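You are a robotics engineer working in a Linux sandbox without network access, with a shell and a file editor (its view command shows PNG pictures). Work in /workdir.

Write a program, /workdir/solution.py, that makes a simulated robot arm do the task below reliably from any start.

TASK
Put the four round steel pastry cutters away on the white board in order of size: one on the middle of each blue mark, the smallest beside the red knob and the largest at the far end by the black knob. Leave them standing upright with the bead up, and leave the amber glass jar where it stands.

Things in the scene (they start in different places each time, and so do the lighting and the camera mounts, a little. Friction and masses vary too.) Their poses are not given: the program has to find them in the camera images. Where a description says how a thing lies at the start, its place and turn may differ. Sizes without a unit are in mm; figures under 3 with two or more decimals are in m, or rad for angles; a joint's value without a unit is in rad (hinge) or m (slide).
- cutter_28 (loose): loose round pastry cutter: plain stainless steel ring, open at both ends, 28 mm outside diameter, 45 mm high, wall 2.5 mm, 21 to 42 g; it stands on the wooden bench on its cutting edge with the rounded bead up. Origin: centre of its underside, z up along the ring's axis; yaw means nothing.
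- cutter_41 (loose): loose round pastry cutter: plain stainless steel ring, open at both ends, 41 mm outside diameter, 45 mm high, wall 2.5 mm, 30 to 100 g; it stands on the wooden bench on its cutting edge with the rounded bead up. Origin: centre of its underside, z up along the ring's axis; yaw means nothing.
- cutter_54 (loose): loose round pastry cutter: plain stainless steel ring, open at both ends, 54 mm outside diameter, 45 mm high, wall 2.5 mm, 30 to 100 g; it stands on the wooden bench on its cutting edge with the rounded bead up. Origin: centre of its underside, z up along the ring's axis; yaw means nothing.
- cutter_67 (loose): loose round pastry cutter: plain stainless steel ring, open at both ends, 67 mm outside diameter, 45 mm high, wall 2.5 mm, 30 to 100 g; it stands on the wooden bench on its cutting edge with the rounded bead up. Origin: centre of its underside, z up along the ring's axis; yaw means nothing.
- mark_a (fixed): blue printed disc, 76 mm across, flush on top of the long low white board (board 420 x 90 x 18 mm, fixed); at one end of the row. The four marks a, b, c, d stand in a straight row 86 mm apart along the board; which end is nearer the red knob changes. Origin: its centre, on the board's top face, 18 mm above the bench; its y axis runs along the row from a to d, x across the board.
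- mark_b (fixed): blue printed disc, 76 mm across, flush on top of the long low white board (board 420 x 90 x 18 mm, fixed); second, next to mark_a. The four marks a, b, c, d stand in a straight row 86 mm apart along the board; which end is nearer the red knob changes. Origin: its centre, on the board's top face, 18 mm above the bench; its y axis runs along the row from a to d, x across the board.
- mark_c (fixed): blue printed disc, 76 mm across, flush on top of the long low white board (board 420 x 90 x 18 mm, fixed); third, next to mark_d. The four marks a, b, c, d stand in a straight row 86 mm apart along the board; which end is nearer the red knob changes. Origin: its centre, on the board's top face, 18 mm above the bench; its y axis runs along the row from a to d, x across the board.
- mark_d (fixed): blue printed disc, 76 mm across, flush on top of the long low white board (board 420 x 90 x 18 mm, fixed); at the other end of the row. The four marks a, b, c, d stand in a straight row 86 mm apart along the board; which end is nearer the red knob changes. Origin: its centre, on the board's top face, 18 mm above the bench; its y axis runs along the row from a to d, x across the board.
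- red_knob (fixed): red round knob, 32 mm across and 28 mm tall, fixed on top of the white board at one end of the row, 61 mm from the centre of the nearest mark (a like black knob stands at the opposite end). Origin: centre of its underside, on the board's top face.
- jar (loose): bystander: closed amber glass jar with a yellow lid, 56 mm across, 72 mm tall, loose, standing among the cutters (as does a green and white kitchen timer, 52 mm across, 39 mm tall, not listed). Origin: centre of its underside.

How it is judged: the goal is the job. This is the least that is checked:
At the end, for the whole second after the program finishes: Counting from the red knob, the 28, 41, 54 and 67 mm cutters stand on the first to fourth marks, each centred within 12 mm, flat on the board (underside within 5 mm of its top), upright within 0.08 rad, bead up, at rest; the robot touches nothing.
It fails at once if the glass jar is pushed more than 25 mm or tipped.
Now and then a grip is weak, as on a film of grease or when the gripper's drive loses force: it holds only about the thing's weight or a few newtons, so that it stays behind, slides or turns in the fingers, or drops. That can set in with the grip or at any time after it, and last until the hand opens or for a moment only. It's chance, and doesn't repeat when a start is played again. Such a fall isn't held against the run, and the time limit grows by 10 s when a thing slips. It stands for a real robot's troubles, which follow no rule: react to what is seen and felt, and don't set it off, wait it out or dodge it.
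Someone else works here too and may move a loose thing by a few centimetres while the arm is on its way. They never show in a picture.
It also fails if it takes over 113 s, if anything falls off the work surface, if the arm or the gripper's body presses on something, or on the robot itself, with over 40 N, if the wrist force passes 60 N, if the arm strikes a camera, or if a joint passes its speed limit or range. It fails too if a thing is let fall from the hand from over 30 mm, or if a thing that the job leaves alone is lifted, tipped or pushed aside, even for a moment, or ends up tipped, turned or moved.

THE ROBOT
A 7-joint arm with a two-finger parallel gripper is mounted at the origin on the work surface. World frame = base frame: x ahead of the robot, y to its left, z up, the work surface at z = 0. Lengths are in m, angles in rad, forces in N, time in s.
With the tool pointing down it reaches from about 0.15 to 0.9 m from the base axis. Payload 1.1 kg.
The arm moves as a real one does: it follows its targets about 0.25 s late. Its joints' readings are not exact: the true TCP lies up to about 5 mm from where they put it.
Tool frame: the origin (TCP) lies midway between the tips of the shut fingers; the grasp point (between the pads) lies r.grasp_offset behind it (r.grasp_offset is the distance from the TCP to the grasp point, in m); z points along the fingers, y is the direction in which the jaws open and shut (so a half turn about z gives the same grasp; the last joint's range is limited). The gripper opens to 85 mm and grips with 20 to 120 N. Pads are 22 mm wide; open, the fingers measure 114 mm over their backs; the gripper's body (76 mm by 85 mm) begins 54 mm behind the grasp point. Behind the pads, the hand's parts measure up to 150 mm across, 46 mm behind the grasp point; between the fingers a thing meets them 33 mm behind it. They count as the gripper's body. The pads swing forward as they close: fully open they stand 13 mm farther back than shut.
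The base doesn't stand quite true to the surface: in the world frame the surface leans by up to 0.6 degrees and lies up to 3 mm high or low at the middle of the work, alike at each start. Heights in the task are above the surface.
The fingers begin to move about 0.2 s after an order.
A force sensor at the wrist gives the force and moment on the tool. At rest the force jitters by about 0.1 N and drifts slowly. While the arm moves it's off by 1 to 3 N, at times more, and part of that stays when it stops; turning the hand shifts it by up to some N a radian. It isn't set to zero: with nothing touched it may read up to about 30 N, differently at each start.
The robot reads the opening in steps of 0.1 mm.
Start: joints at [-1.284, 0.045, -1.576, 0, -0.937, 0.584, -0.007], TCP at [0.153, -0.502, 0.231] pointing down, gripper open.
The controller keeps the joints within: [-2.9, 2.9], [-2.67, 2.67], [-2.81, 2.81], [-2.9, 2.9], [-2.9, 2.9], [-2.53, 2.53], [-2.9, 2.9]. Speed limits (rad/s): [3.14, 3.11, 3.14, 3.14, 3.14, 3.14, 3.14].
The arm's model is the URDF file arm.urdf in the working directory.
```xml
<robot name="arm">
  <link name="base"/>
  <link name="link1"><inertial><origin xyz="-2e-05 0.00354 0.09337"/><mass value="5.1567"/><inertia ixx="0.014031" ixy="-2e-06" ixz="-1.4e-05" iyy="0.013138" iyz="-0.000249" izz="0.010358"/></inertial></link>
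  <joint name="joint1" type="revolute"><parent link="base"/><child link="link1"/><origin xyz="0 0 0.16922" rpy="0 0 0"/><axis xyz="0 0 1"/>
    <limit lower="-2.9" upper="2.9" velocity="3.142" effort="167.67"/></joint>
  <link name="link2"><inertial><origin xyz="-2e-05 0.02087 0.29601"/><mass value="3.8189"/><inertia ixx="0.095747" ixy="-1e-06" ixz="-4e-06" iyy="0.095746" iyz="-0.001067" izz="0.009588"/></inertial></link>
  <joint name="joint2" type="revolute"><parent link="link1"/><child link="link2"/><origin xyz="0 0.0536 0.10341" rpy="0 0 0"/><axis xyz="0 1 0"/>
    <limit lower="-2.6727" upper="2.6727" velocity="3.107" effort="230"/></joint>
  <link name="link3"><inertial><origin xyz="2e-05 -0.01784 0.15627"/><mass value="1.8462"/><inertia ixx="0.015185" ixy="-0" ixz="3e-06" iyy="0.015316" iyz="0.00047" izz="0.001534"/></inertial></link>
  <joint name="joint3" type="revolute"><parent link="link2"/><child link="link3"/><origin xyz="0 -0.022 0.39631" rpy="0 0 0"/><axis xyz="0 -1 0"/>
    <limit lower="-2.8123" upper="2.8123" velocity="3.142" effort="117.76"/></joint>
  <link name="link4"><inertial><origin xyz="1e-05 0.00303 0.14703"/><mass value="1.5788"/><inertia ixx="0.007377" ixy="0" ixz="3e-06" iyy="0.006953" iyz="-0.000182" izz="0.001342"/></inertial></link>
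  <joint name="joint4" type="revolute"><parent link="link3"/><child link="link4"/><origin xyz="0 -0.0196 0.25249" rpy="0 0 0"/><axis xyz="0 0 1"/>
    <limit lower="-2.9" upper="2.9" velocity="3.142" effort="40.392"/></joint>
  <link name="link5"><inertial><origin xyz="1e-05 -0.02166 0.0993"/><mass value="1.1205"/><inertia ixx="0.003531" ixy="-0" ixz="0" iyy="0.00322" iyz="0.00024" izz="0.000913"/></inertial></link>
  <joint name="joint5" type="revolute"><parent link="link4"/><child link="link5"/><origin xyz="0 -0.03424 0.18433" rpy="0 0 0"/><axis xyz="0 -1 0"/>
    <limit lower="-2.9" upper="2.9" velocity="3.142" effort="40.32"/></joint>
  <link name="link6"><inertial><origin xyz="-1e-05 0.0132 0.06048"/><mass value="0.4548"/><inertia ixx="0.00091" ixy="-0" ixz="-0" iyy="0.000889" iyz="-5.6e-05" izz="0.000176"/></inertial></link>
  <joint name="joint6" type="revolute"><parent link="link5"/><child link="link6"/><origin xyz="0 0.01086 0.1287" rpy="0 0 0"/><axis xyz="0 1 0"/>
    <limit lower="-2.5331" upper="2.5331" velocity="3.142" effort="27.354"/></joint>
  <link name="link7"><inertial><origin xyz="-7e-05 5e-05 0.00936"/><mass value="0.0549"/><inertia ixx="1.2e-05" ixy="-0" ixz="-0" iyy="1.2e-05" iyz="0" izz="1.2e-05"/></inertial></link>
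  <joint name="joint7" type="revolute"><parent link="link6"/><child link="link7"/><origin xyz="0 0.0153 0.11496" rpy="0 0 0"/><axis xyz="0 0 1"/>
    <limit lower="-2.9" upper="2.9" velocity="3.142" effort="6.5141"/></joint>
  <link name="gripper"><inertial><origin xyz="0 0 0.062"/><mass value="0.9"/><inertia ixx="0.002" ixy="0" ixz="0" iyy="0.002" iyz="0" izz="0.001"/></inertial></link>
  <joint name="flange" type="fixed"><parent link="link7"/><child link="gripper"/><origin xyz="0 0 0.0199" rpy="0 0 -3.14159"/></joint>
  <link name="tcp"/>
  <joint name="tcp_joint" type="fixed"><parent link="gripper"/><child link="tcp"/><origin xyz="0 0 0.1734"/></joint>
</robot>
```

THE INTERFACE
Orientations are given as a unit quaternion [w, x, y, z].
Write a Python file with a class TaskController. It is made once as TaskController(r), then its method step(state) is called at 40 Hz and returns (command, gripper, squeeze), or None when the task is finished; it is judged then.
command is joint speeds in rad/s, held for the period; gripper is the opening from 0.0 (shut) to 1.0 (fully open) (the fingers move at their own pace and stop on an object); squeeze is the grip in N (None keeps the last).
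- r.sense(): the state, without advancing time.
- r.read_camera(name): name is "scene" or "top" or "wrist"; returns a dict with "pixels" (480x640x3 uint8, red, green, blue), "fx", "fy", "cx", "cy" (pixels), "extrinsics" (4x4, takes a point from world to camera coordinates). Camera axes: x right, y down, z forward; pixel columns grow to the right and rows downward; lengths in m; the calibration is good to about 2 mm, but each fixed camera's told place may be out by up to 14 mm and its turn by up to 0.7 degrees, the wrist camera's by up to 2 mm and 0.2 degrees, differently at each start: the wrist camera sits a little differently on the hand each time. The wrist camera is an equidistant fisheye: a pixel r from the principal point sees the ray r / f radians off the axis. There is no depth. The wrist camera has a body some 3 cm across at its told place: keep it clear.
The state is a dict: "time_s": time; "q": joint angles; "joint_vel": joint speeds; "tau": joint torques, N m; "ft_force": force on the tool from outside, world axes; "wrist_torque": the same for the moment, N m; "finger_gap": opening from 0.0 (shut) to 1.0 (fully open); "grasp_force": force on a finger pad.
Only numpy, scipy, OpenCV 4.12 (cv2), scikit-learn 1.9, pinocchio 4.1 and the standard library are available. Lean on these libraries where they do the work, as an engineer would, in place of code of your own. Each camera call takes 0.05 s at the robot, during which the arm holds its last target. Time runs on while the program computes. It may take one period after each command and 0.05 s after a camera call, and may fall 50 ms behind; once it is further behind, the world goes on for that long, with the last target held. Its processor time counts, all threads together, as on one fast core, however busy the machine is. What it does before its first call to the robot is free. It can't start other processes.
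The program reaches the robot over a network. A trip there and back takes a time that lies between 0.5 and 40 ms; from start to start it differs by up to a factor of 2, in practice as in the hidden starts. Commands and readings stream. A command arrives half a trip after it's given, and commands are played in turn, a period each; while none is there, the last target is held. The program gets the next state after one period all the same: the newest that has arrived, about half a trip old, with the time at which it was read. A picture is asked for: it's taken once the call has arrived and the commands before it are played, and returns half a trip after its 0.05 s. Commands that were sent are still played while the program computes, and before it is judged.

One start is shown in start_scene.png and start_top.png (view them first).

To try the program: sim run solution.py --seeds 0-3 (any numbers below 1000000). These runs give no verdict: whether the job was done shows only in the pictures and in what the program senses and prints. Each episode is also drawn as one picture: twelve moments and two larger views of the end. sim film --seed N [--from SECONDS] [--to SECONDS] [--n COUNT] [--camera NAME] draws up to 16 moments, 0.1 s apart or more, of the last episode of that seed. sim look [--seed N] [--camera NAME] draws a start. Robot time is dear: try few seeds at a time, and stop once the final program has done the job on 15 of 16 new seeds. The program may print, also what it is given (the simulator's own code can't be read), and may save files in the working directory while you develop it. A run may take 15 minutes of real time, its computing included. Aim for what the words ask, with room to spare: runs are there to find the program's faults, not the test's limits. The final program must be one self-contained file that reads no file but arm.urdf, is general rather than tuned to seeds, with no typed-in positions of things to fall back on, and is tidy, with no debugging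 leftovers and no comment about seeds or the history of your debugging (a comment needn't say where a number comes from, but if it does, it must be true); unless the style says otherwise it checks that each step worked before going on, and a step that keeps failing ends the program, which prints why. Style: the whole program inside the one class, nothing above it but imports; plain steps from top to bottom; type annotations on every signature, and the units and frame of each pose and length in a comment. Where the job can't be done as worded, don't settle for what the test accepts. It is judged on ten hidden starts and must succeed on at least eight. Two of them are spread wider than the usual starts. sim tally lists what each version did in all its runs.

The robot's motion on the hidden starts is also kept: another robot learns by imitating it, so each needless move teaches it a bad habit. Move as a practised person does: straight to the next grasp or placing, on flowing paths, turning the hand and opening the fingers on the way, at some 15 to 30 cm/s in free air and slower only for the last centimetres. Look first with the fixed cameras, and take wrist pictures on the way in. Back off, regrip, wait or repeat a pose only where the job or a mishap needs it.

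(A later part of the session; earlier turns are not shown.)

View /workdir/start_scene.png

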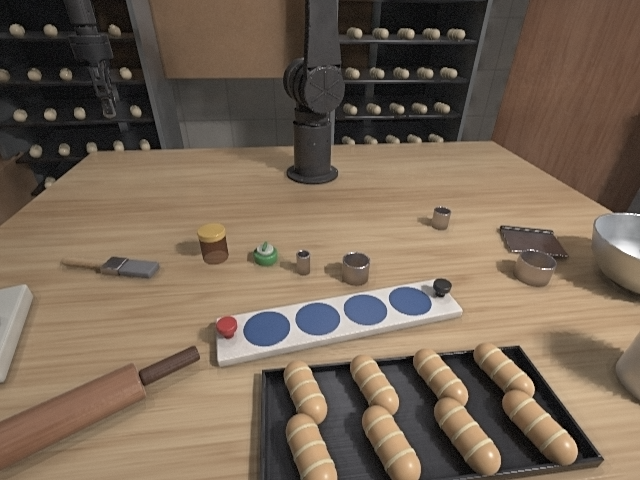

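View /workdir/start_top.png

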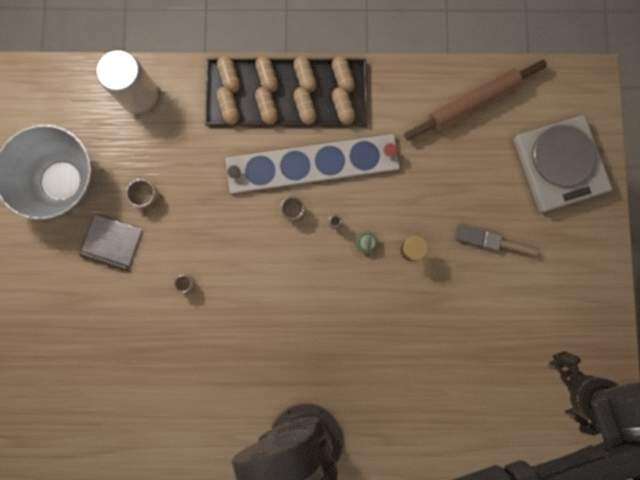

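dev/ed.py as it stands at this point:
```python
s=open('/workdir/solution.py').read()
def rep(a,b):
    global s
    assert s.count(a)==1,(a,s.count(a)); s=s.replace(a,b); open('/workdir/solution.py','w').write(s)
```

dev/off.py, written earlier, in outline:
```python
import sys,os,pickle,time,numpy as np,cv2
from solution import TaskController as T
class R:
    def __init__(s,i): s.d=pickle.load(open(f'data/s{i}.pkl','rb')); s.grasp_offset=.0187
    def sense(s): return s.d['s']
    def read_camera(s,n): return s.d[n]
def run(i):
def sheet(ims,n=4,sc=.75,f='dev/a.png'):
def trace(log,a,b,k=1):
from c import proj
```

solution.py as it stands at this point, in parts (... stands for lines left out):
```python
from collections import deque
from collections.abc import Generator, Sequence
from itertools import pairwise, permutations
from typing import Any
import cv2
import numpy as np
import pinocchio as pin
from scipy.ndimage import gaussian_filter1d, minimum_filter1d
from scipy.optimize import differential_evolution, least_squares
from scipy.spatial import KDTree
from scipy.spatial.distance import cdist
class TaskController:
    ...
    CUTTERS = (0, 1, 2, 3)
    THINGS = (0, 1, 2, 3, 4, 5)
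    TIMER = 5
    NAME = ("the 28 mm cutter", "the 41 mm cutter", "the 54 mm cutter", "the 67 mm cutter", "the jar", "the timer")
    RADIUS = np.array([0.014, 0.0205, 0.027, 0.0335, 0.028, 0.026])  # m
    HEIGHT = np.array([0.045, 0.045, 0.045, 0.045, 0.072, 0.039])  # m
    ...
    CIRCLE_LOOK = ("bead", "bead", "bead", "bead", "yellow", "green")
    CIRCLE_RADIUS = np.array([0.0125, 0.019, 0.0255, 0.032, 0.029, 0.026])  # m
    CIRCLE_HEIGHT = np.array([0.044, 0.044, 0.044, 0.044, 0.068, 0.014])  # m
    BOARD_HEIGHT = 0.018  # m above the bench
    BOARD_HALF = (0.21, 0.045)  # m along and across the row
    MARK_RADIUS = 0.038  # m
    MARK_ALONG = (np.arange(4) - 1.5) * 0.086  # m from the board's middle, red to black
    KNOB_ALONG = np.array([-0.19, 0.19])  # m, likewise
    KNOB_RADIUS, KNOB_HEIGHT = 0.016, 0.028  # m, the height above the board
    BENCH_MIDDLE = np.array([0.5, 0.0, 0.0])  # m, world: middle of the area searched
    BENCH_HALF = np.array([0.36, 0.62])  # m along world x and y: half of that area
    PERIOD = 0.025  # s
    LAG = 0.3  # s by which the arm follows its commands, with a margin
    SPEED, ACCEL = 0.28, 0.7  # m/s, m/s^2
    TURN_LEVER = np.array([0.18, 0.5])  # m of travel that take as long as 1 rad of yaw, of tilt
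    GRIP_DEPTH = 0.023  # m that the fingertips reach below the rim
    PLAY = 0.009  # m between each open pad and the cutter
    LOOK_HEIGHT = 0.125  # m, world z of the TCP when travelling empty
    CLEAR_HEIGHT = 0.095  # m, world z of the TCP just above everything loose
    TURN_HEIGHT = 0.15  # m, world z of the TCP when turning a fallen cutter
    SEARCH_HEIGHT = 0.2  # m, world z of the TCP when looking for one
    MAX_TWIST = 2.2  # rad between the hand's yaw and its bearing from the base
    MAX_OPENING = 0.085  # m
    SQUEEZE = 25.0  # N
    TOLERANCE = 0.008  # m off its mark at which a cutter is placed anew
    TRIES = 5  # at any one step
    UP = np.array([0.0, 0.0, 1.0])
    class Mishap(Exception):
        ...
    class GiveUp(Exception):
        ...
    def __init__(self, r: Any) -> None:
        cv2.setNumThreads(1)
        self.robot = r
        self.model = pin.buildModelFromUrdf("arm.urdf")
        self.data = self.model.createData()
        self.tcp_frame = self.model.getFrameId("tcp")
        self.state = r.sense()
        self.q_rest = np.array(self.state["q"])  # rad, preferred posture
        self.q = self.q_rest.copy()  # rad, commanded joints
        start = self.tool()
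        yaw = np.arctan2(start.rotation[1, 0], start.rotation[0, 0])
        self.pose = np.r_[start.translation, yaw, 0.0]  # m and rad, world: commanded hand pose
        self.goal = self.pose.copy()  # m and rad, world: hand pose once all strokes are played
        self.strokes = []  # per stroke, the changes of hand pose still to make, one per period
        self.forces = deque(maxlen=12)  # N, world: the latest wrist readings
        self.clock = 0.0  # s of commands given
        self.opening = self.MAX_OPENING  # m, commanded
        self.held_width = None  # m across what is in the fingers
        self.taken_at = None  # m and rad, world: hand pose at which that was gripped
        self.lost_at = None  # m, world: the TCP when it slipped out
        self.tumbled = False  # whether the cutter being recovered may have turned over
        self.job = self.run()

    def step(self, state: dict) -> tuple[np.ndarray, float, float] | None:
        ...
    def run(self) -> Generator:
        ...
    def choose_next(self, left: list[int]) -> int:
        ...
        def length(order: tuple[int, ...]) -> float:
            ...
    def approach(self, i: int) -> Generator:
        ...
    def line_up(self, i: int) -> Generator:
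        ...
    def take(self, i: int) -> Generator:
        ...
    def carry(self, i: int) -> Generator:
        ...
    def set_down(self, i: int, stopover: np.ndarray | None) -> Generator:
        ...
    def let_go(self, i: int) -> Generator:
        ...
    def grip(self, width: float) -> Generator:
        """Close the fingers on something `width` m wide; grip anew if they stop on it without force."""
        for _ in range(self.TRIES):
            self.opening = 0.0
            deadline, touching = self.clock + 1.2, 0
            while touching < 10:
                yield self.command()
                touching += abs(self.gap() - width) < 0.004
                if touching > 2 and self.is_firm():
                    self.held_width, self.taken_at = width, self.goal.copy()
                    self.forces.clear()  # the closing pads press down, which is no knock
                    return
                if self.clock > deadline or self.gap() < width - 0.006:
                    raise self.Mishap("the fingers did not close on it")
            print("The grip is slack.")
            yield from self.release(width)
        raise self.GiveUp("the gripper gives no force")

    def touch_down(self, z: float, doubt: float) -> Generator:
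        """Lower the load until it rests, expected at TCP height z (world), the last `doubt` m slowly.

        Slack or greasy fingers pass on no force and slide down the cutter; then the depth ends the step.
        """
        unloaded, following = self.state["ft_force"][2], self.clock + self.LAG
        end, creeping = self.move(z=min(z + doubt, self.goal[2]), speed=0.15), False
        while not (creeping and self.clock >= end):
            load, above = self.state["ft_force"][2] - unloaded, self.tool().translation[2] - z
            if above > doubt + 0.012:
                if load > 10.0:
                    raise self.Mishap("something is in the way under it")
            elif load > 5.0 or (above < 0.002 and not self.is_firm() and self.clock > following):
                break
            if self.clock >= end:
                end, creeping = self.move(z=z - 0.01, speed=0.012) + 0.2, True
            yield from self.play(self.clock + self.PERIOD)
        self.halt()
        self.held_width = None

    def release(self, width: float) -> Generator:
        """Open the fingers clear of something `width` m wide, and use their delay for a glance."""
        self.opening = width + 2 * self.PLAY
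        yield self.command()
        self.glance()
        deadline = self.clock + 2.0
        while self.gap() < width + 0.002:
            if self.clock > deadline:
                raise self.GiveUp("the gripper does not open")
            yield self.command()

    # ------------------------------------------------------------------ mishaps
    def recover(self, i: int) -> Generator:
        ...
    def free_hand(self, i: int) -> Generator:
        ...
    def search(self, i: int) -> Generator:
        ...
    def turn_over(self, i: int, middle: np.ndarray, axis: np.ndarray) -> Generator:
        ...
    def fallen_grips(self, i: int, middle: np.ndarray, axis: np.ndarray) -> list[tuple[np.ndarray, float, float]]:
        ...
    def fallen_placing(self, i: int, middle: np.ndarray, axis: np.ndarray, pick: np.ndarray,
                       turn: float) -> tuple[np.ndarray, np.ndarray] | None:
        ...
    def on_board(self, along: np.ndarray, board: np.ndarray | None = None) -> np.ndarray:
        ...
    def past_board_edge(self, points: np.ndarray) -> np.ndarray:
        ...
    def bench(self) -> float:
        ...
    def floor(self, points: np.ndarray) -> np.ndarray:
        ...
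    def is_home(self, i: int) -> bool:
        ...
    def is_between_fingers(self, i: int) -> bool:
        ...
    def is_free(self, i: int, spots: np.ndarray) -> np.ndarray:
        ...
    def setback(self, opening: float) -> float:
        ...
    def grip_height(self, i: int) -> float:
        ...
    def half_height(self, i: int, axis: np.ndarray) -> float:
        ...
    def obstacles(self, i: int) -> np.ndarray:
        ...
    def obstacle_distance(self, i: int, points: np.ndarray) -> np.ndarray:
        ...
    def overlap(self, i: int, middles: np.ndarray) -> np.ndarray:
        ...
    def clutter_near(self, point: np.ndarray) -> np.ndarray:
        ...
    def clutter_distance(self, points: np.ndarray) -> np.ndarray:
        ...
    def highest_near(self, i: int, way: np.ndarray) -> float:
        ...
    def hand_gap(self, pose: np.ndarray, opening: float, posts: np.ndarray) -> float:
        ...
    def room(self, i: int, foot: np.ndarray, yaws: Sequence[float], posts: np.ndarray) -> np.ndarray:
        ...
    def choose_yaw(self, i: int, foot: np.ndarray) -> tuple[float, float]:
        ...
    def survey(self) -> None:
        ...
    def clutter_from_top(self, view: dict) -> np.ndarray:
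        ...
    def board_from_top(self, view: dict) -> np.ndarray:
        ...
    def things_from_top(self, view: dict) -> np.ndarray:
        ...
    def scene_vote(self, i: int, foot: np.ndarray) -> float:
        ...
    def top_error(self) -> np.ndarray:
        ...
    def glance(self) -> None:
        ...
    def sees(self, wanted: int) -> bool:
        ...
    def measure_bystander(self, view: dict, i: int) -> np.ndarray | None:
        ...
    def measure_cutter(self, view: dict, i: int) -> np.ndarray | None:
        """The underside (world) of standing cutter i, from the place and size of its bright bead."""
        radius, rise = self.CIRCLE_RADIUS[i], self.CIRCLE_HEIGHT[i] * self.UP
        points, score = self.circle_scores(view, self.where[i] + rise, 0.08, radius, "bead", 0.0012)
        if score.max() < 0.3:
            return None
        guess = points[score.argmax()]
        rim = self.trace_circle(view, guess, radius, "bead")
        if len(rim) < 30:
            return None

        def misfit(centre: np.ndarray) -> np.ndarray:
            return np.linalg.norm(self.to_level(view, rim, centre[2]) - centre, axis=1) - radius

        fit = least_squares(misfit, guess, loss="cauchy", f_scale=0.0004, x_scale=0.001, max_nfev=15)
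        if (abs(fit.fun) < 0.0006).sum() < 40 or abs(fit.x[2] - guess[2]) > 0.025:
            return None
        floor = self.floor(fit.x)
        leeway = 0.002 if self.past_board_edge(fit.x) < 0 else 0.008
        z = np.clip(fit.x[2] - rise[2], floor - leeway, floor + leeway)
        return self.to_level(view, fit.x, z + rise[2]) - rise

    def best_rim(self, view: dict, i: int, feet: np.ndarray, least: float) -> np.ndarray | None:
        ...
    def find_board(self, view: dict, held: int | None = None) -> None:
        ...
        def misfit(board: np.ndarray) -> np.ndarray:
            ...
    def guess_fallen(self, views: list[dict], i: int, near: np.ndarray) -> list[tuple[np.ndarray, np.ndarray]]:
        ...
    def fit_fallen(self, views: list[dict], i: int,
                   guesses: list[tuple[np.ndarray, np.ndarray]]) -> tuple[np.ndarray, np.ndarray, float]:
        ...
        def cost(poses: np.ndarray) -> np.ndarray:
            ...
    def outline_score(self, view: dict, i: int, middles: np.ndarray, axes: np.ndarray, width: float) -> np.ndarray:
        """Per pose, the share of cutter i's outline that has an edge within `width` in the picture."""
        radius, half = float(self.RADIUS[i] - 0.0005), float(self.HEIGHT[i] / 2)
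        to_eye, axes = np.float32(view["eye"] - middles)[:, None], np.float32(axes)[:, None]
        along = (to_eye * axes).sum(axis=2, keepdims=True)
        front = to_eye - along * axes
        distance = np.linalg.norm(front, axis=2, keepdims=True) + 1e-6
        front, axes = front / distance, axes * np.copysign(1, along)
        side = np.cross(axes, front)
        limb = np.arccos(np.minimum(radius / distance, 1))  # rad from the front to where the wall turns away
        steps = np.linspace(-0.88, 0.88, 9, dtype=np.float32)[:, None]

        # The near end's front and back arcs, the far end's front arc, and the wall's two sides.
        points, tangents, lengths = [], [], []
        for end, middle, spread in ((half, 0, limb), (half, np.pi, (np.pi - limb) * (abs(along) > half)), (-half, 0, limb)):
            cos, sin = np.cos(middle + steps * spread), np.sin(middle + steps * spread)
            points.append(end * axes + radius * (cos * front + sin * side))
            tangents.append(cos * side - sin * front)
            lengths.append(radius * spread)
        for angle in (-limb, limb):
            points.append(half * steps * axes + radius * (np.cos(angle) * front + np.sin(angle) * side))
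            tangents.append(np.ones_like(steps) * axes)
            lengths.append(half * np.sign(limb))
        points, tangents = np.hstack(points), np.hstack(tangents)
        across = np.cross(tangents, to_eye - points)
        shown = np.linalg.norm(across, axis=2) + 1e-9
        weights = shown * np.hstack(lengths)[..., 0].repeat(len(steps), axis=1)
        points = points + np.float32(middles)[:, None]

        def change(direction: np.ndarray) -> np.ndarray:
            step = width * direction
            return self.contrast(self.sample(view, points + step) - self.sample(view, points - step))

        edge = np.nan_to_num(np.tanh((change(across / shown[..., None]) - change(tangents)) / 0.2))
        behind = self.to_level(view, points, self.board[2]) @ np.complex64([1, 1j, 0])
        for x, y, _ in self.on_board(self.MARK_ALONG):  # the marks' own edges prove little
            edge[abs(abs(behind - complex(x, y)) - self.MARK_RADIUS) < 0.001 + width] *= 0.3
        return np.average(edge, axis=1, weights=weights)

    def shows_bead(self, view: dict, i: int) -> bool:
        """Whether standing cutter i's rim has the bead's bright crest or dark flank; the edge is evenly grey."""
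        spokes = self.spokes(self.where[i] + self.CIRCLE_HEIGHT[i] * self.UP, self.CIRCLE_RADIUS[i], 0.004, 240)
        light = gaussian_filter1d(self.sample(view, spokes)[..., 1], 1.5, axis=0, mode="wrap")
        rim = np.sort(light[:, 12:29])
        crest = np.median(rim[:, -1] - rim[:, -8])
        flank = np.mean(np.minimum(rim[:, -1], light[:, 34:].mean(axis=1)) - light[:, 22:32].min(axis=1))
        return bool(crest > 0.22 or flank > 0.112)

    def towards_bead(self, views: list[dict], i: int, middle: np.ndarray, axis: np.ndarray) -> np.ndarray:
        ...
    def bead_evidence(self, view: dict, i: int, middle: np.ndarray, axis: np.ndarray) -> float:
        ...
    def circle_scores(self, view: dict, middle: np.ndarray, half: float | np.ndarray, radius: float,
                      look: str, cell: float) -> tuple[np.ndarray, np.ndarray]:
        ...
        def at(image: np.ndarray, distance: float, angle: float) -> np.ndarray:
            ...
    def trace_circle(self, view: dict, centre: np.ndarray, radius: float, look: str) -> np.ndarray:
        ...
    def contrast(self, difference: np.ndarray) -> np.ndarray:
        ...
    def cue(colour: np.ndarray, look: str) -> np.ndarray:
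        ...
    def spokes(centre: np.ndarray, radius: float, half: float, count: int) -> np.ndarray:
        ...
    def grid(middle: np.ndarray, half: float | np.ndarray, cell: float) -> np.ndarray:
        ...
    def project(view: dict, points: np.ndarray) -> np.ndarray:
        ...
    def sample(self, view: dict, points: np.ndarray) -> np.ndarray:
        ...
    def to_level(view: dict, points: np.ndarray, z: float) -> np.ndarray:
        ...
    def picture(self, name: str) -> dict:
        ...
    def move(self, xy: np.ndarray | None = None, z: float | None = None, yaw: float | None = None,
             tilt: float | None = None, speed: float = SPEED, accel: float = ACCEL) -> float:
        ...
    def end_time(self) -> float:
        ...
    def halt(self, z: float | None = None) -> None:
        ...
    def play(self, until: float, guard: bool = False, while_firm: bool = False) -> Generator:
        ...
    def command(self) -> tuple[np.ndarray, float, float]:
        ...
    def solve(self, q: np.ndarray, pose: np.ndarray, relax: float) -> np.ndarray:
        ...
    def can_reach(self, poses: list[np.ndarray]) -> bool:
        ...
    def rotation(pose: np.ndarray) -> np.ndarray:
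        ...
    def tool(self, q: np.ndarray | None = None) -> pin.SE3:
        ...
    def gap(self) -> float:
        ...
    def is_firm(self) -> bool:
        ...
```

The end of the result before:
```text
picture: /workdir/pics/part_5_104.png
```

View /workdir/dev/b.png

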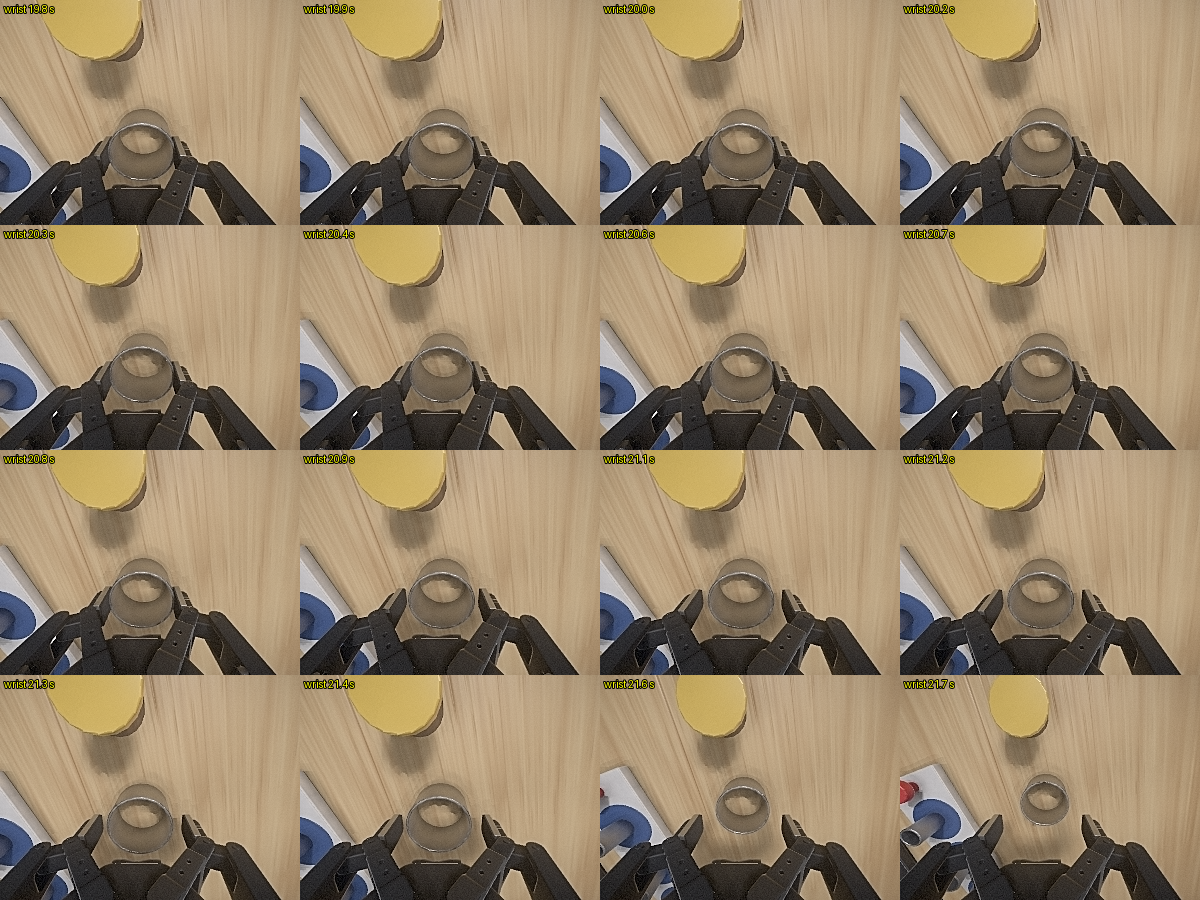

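```bash
cd /workdir/dev; python - <<'E'
import ed
from ed import rep
a=ed.s.index('        unloaded, following = '); b=ed.s.index("            if self.clock >= end:\n                end, creeping")
rep(ed.s[a:b],'''        unloaded = min(self.state["ft_force"][2], self.free_force + 3.0)  # N, world z
        end, creeping = self.move(z=min(z + doubt, self.goal[2]), speed=0.15), False
        yield from self.play(self.clock + self.LAG)
        while not (creeping and self.clock >= end):
            load, above = self.state["ft_force"][2] - unloaded, self.tool().translation[2] - z
            if above > doubt + 0.012:
                if load > 10.0:
                    raise self.Mishap("something is in the way under it")
            elif load > 5.0 or (above < 0.002 and not self.is_firm()):
                break
''')
rep("        unloaded = min(self.state[\"ft_force\"][2], self.free_force + 3.0)  # N, world z\n",'''        lifted = self.tool().translation[2] > self.taken_at[2] + 0.008
        unloaded = self.state["ft_force"][2] if lifted else self.free_force  # N, world z
''')
rep('''            self.opening = 0.0
''','''            self.opening, self.free_force = 0.0, self.state["ft_force"][2]
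''')
rep('''        self.lost_at = None  #''','''        self.free_force = 0.0  # N, world z: the wrist's reading just before that
        self.lost_at = None  #''')
rep('''                raise self.GiveUp("the gripper does not open")
            yield self.command()
''','''                raise self.GiveUp("the gripper does not open")
            yield self.command()
        self.forces.clear()  # the easing of the grip is no knock either
''')
rep('''        if len(rim) < 30:''','''        rim = rim[~self.on_mark_edge(view, rim, 0.003)]
        if len(rim) < 30:''')
a=ed.s.index("        behind = self.to_level(view, points, self.board[2])"); b=ed.s.index("        return np.average(edge")
rep(ed.s[a:b],"        edge[self.on_mark_edge(view, points, 0.001 + width)] *= 0.3\n")
rep('''    def shows_bead(''','''    def on_mark_edge(self, view: dict, points: np.ndarray, width: float) -> np.ndarray:
        """Which world points are seen within `width` m of a mark's edge, where an edge proves little."""
        behind = self.to_level(view, points, self.board[2]) @ np.complex64([1, 1j, 0])
        return np.any([abs(abs(behind - complex(x, y)) - self.MARK_RADIUS) < width
                       for x, y, _ in self.on_board(self.MARK_ALONG)], axis=0)

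    def shows_bead(''')
rep('''        for end, middle, spread in ((half, 0, limb), (half, np.pi, (np.pi - limb) * (abs(along) > half)), (-half, 0, limb)):''','''        back = (np.pi - limb) * (abs(along) > half)
        for end, middle, spread in ((half, 0, limb), (half, np.pi, back), (-half, 0, limb)):''')
E
python - <<'E'
from off import *
from collections import Counter
C=Counter()
for s in (103,5,6,7,8,9,10,12,13,17,18,46,3,11):
    log,pics,ev=run(s); c=T(R(0))
    for p,n in zip(pics,pics[1:]):
        if p['name']!='wrist' or p['ph'][:3] not in('app','lin','let'): continue
        c.where=p['where']; c.board=n['board']; w=int(p['ph'][-1]); h=c.tool(p['q']).translation
        for i in range(4):
            if np.linalg.norm(c.where[i,:2]-h[:2])>.28: continue
            f=c.measure_cutter(p,i)
            if i==w: C[p['ph'][:3],'fit' if f is not None else 'rim' if c.best_rim(p,i,c.grid(c.where[i],.012,.001),.33) is not None else 'none']+=1
            if f is not None and c.is_home(i) and (d:=np.linalg.norm((f-c.on_board(c.MARK_ALONG)[i])[:2]))>.005: print(s,p['ph'],i,round(d,4))
print(C)
E
```

```text
9 approach2 0 0.0062
11 approach0 3 0.0058
11 approach0 3 0.0059
11 approach0 3 0.0059
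11 approach0 3 0.0059
Counter({('app', 'fit'): 64, ('lin', 'fit'): 63, ('let', 'fit'): 56, ('app', 'none'): 5, ('let', 'rim'): 5, ('app', 'rim'): 3})
```

```bash
cd /workdir; md5sum solution.py; sim run solution.py --seeds 200-207 | sed 's/ (forces smoothed.*limit)//' | grep -v -e drawn -e printed
```

```text
958c7be725df163c18157a2b4f200be8  solution.py
seed 200: ran (25.43 s, 0.32 s of it while the program computed)
  peaks: {'wrist_N': 35.49, 'joint_speed': 0.22}
    All four cutters stand on their marks.
seed 201: ran (27.43 s, 0.29 s of it while the program computed)
  peaks: {'wrist_N': 23.79, 'joint_speed': 0.21}
    All four cutters stand on their marks.
seed 202: ran (26.61 s, 0.3 s of it while the program computed)
  peaks: {'wrist_N': 23.16, 'joint_speed': 0.21}
    All four cutters stand on their marks.
seed 203: ran (25.57 s, 0.27 s of it while the program computed)
  peaks: {'wrist_N': 24.15, 'joint_speed': 0.2}; upsets: ['cutter_28 was moved 23 mm at 1.9 s']
    All four cutters stand on their marks.
seed 204: ran (25.13 s, 0.19 s of it while the program computed)
  peaks: {'wrist_N': 21.35, 'joint_speed': 0.22}
    All four cutters stand on their marks.
seed 205: ran (25.06 s, 0.27 s of it while the program computed)
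  peaks: {'wrist_N': 21.24, 'joint_speed': 0.21}; upsets: ['cutter_28 was moved 21 mm at 4.3 s']
    All four cutters stand on their marks.
seed 206: ran (27.66 s, 0.21 s of it while the program computed)
  peaks: {'wrist_N': 36.28, 'joint_speed': 0.28}; upsets: ['cutter_28 was moved 22 mm at 1.7 s']
    The grip on the 28 mm cutter went slack.
    All four cutters stand on their marks.
seed 207: ran (25.8 s, 0.22 s of it while the program computed)
  peaks: {'wrist_N': 22.98, 'joint_speed': 0.23}; upsets: ['cutter_28 was moved 16 mm at 4.7 s']
    All four cutters stand on their marks.
8 run
```

```bash
cd /workdir; sim run solution.py --seeds 208-215 | sed 's/ (forces smoothed.*limit)//' | grep -v -e drawn -e printed; python - <<'E'
import cv2,glob,numpy as np
for k in range(2):
    o=[]
    for s in range(200+8*k,208+8*k):
        im=cv2.imread(glob.glob(f'pics/film_*_{s}.png')[0])
        a=cv2.resize(im[75:175,50:280],(460,200),interpolation=cv2.INTER_CUBIC); b=cv2.resize(im[525:625,950:1180],(460,200),interpolation=cv2.INTER_CUBIC)
        t=np.hstack([np.vstack([a,b]),cv2.resize(im[675:,:600],(533,400))]); cv2.putText(t,str(s),(5,25),0,.8,(0,255,0),2); o.append(t)
    cv2.imwrite(f'dev/m{k}.png',np.vstack([np.hstack(o[j:j+2]) for j in range(0,8,2)]))
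E
```

View /workdir/dev/m0.png

View /workdir/dev/m1.png

```text
seed 208: ran (27.88 s, 0.31 s of it while the program computed)
  peaks: {'wrist_N': 25.4, 'joint_speed': 0.21}
    The grip on the 41 mm cutter went slack.
    All four cutters stand on their marks.
seed 209: ran (27.65 s, 0.28 s of it while the program computed)
  peaks: {'wrist_N': 18.48, 'joint_speed': 0.21}
    The grip on the 41 mm cutter went slack.
    All four cutters stand on their marks.
seed 210: ran (28.54 s, 0.23 s of it while the program computed)
  peaks: {'wrist_N': 21.11, 'joint_speed': 0.38}; upsets: ['cutter_28 was moved 23 mm at 8.6 s']
    All four cutters stand on their marks.
seed 211: ran (25.18 s, 0.24 s of it while the program computed)
  peaks: {'wrist_N': 22.13, 'joint_speed': 0.23}; upsets: ['cutter_28 was moved 22 mm at 1.7 s']
    All four cutters stand on their marks.
seed 212: ran (27.94 s, 0.19 s of it while the program computed)
  peaks: {'wrist_N': 21.29, 'joint_speed': 0.23}
    All four cutters stand on their marks.
seed 213: ran (25.92 s, 0.23 s of it while the program computed)
  peaks: {'wrist_N': 20.18, 'joint_speed': 0.27}
    All four cutters stand on their marks.
seed 214: ran (26.87 s, 0.23 s of it while the program computed)
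  peaks: {'wrist_N': 21.57, 'joint_speed': 0.48}; upsets: ['cutter_28 was moved 24 mm at 9.4 s']
    All four cutters stand on their marks.
seed 215: ran (25.77 s, 0.2 s of it while the program computed)
  peaks: {'wrist_N': 25.68, 'joint_speed': 0.19}; upsets: ['cutter_28 was moved 25 mm at 5.2 s']
    All four cutters stand on their marks.
8 run
```

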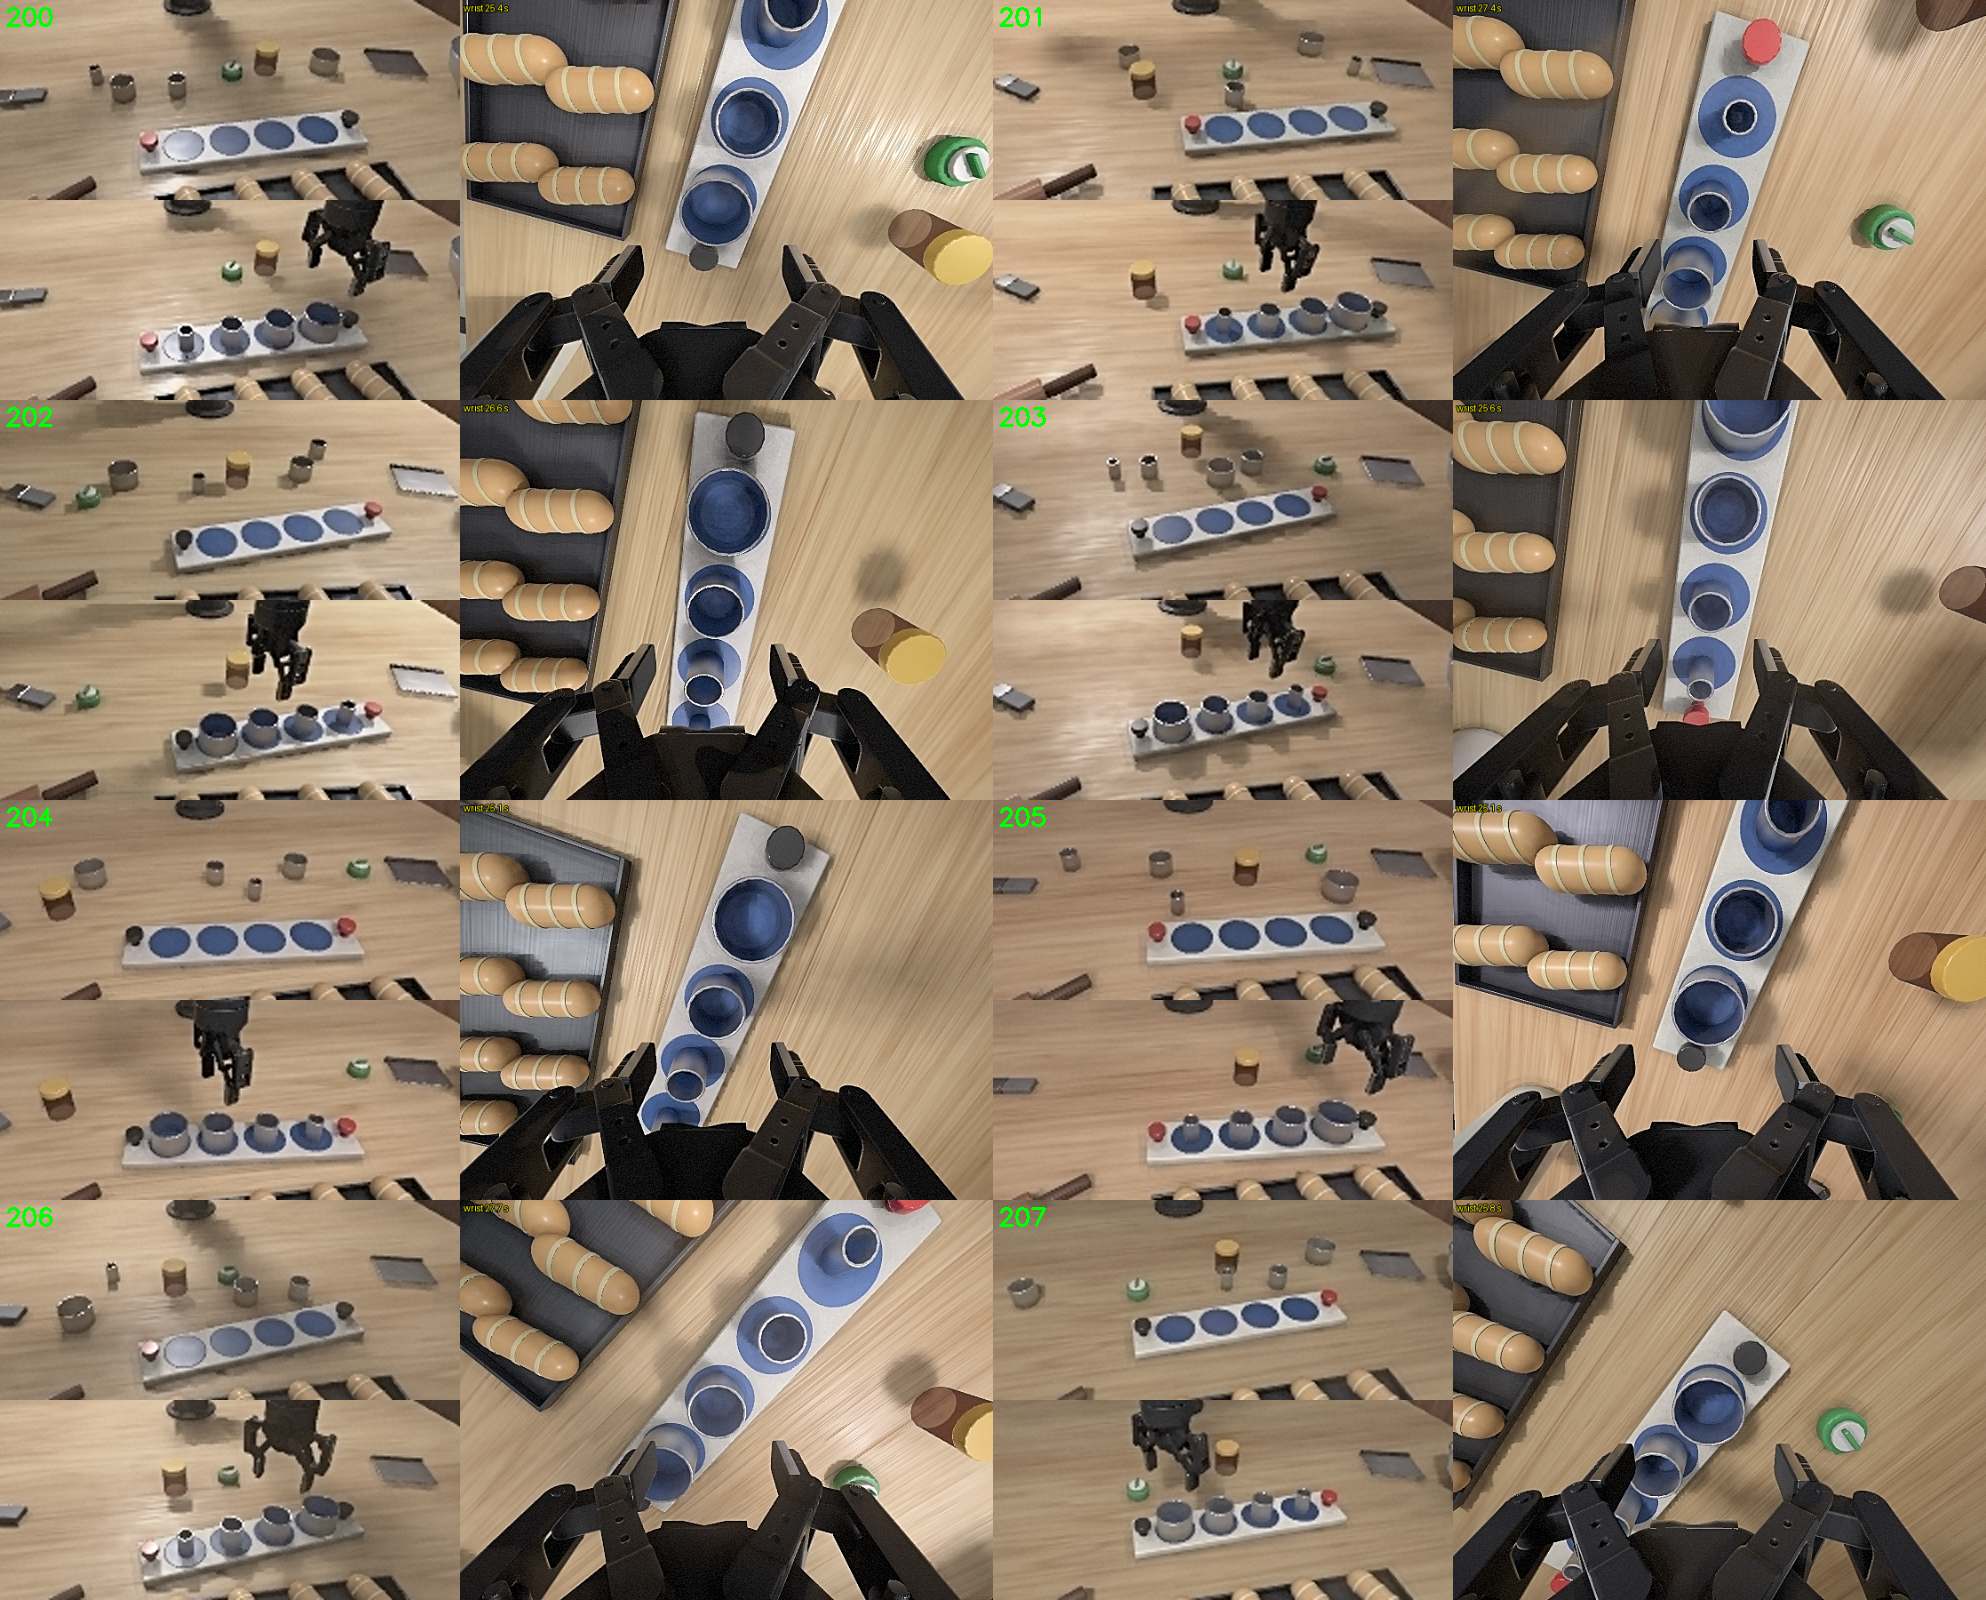

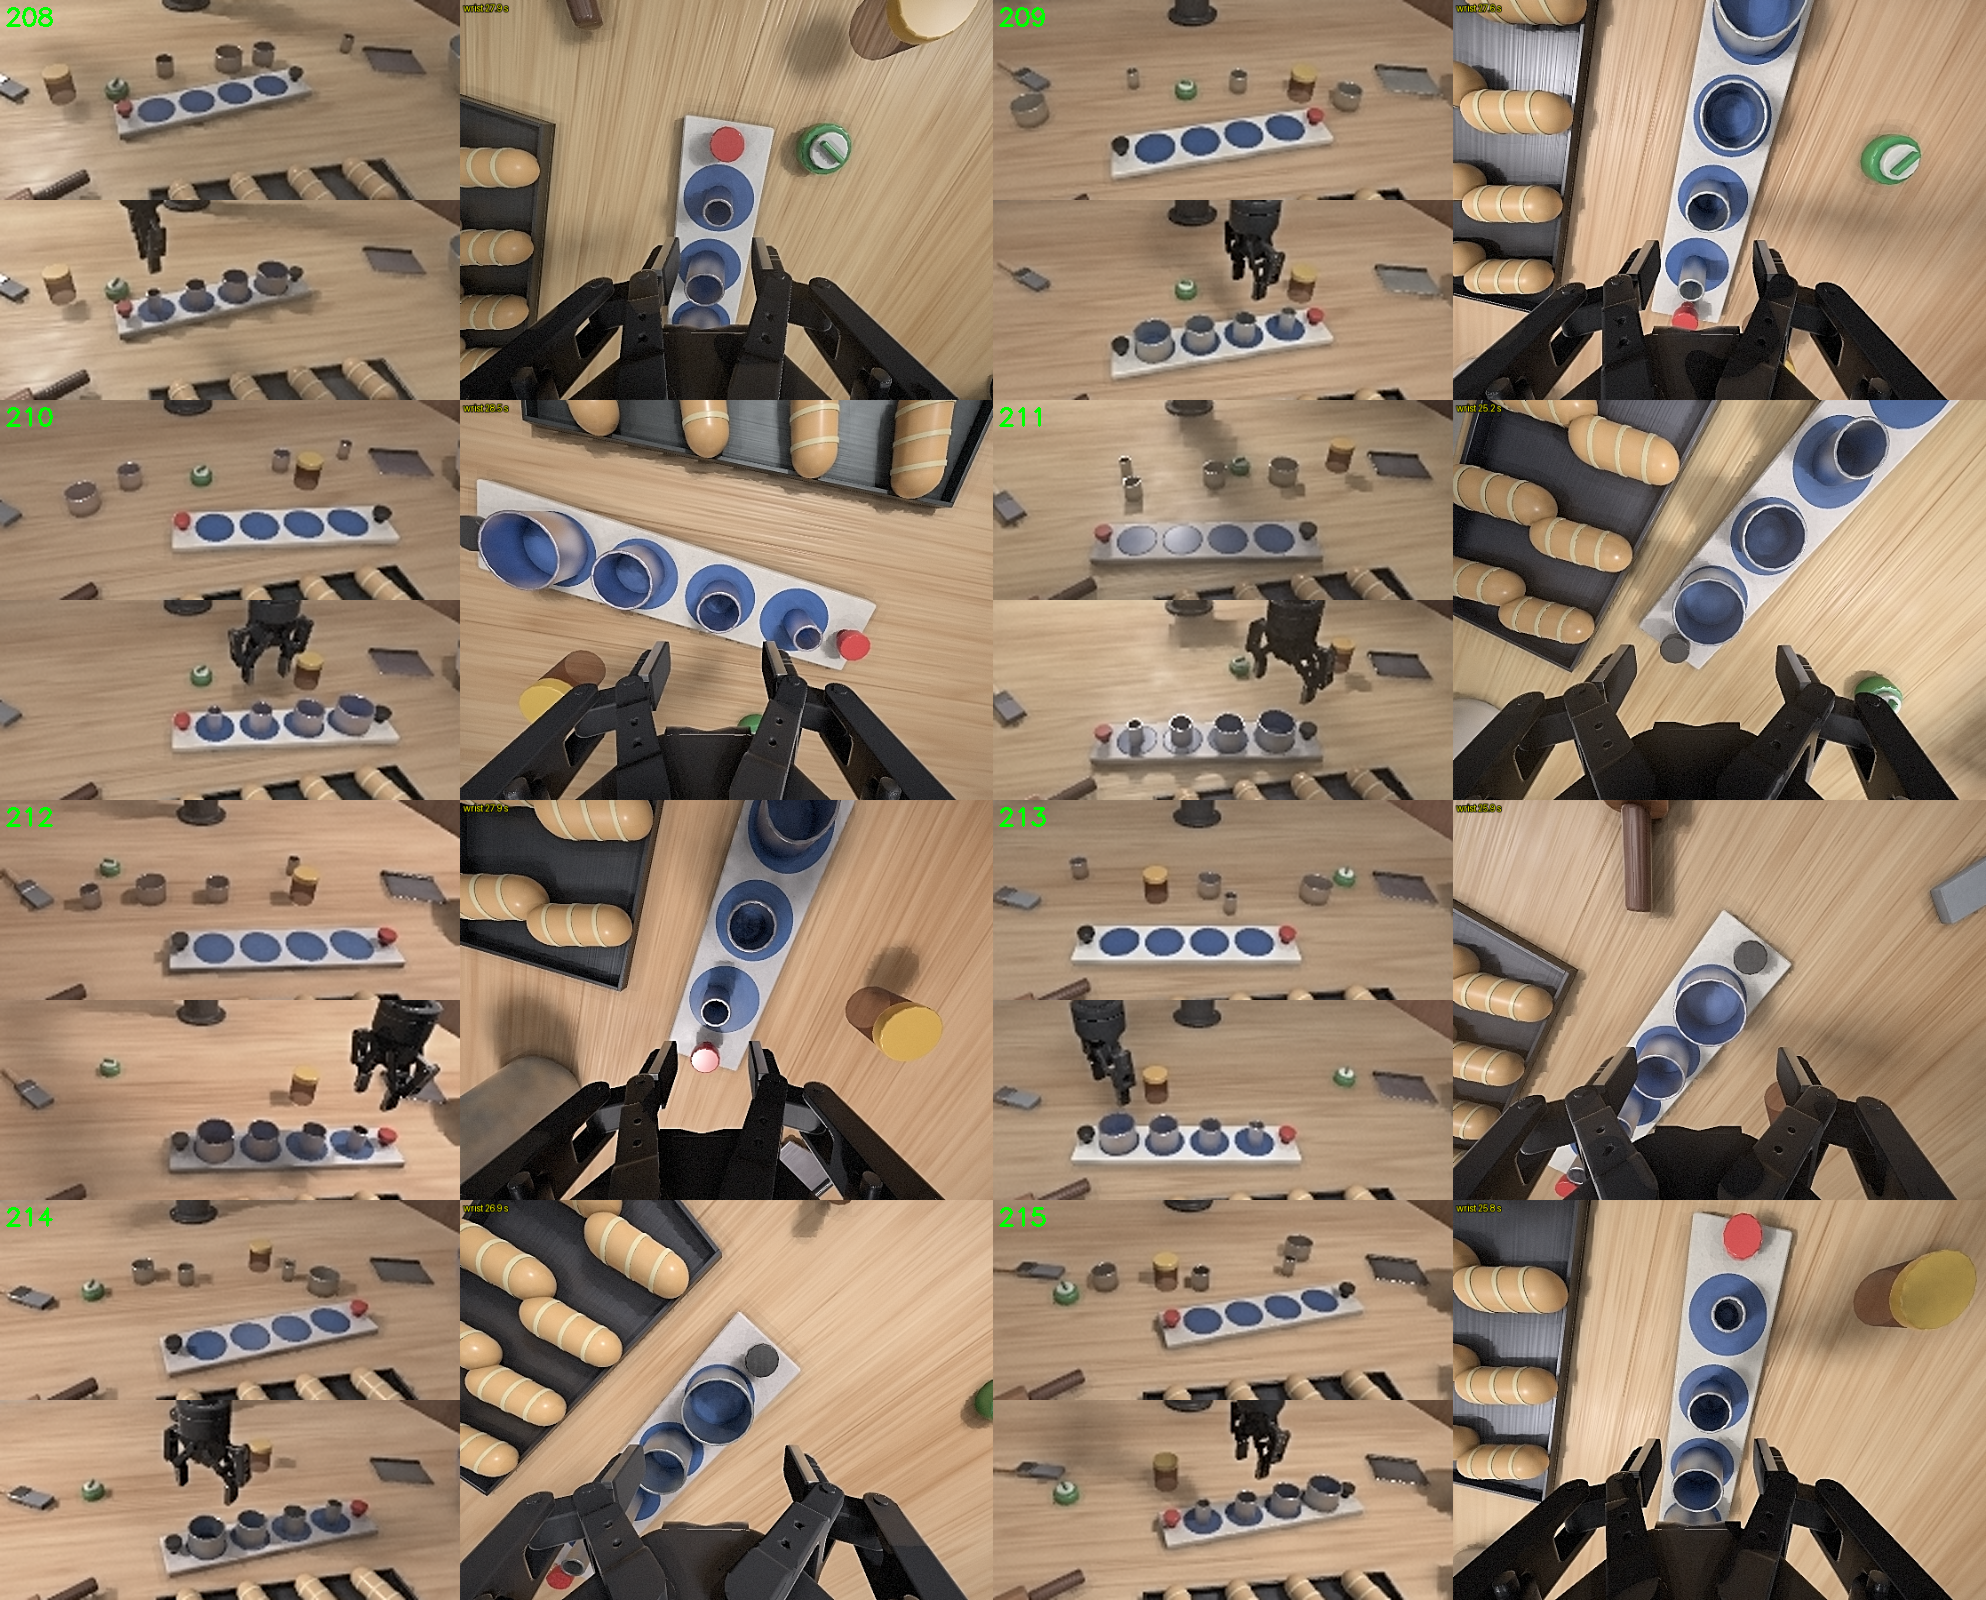

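```bash
cd /workdir; md5sum solution.py; python - <<'E'
import ast,re
s=open('solution.py').read(); t=ast.parse(s)
print({type(n).__name__ for n in t.body})
F=[n for n in ast.walk(t) if isinstance(n,ast.FunctionDef)]
print('unannotated',[f.name for f in F if f.returns is None or any(a.annotation is None and a.arg!='self' for a in f.args.args)])
print('unused',[n for n in [f.name for f in F]+re.findall(r'^    ([A-Z_]+) =',s,re.M) if len(re.findall(r'\b'+n+r'\b',s))<2], re.findall(r'seed|pickle|open\(',s))
E
sim tally | tail -8; rm -rf data __pycache__
```

```text
958c7be725df163c18157a2b4f200be8  solution.py
{'ClassDef', 'Import', 'ImportFrom'}
unannotated []
unused ['__init__'] []
version 11, dev/logged.py: 3 runs, on seeds 3,11-12; peak wrist force 60 N, highest fall 47 mm, largest shift of a thing to be left alone 0 mm
version 12, dev/logged.py: 1 runs, on seeds 13; peak wrist force 23 N, highest fall 20 mm, largest shift of a thing to be left alone 0 mm
version 13, dev/logged.py: 2 runs, on seeds 3,11; peak wrist force 54 N, highest fall 61 mm, largest shift of a thing to be left alone 1 mm
version 14, dev/logged.py: 1 runs, on seeds 13; peak wrist force 22 N, highest fall 29 mm, largest shift of a thing to be left alone 4 mm
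version 15, dev/logged.py: 2 runs, on seeds 3,11; peak wrist force 22 N, highest fall 32 mm, largest shift of a thing to be left alone 0 mm
version 16, solution.py: 8 runs, on seeds 100-107; peak wrist force 53 N, highest fall 0 mm, largest shift of a thing to be left alone 0 mm
version 17, dev/logged.py: 1 runs, on seeds 103; peak wrist force 29 N, highest fall 0 mm, largest shift of a thing to be left alone 0 mm
version 18, solution.py as it stands: 16 runs, on seeds 200-215; peak wrist force 36 N, highest fall 0 mm, largest shift of a thing to be left alone 0 mm
```

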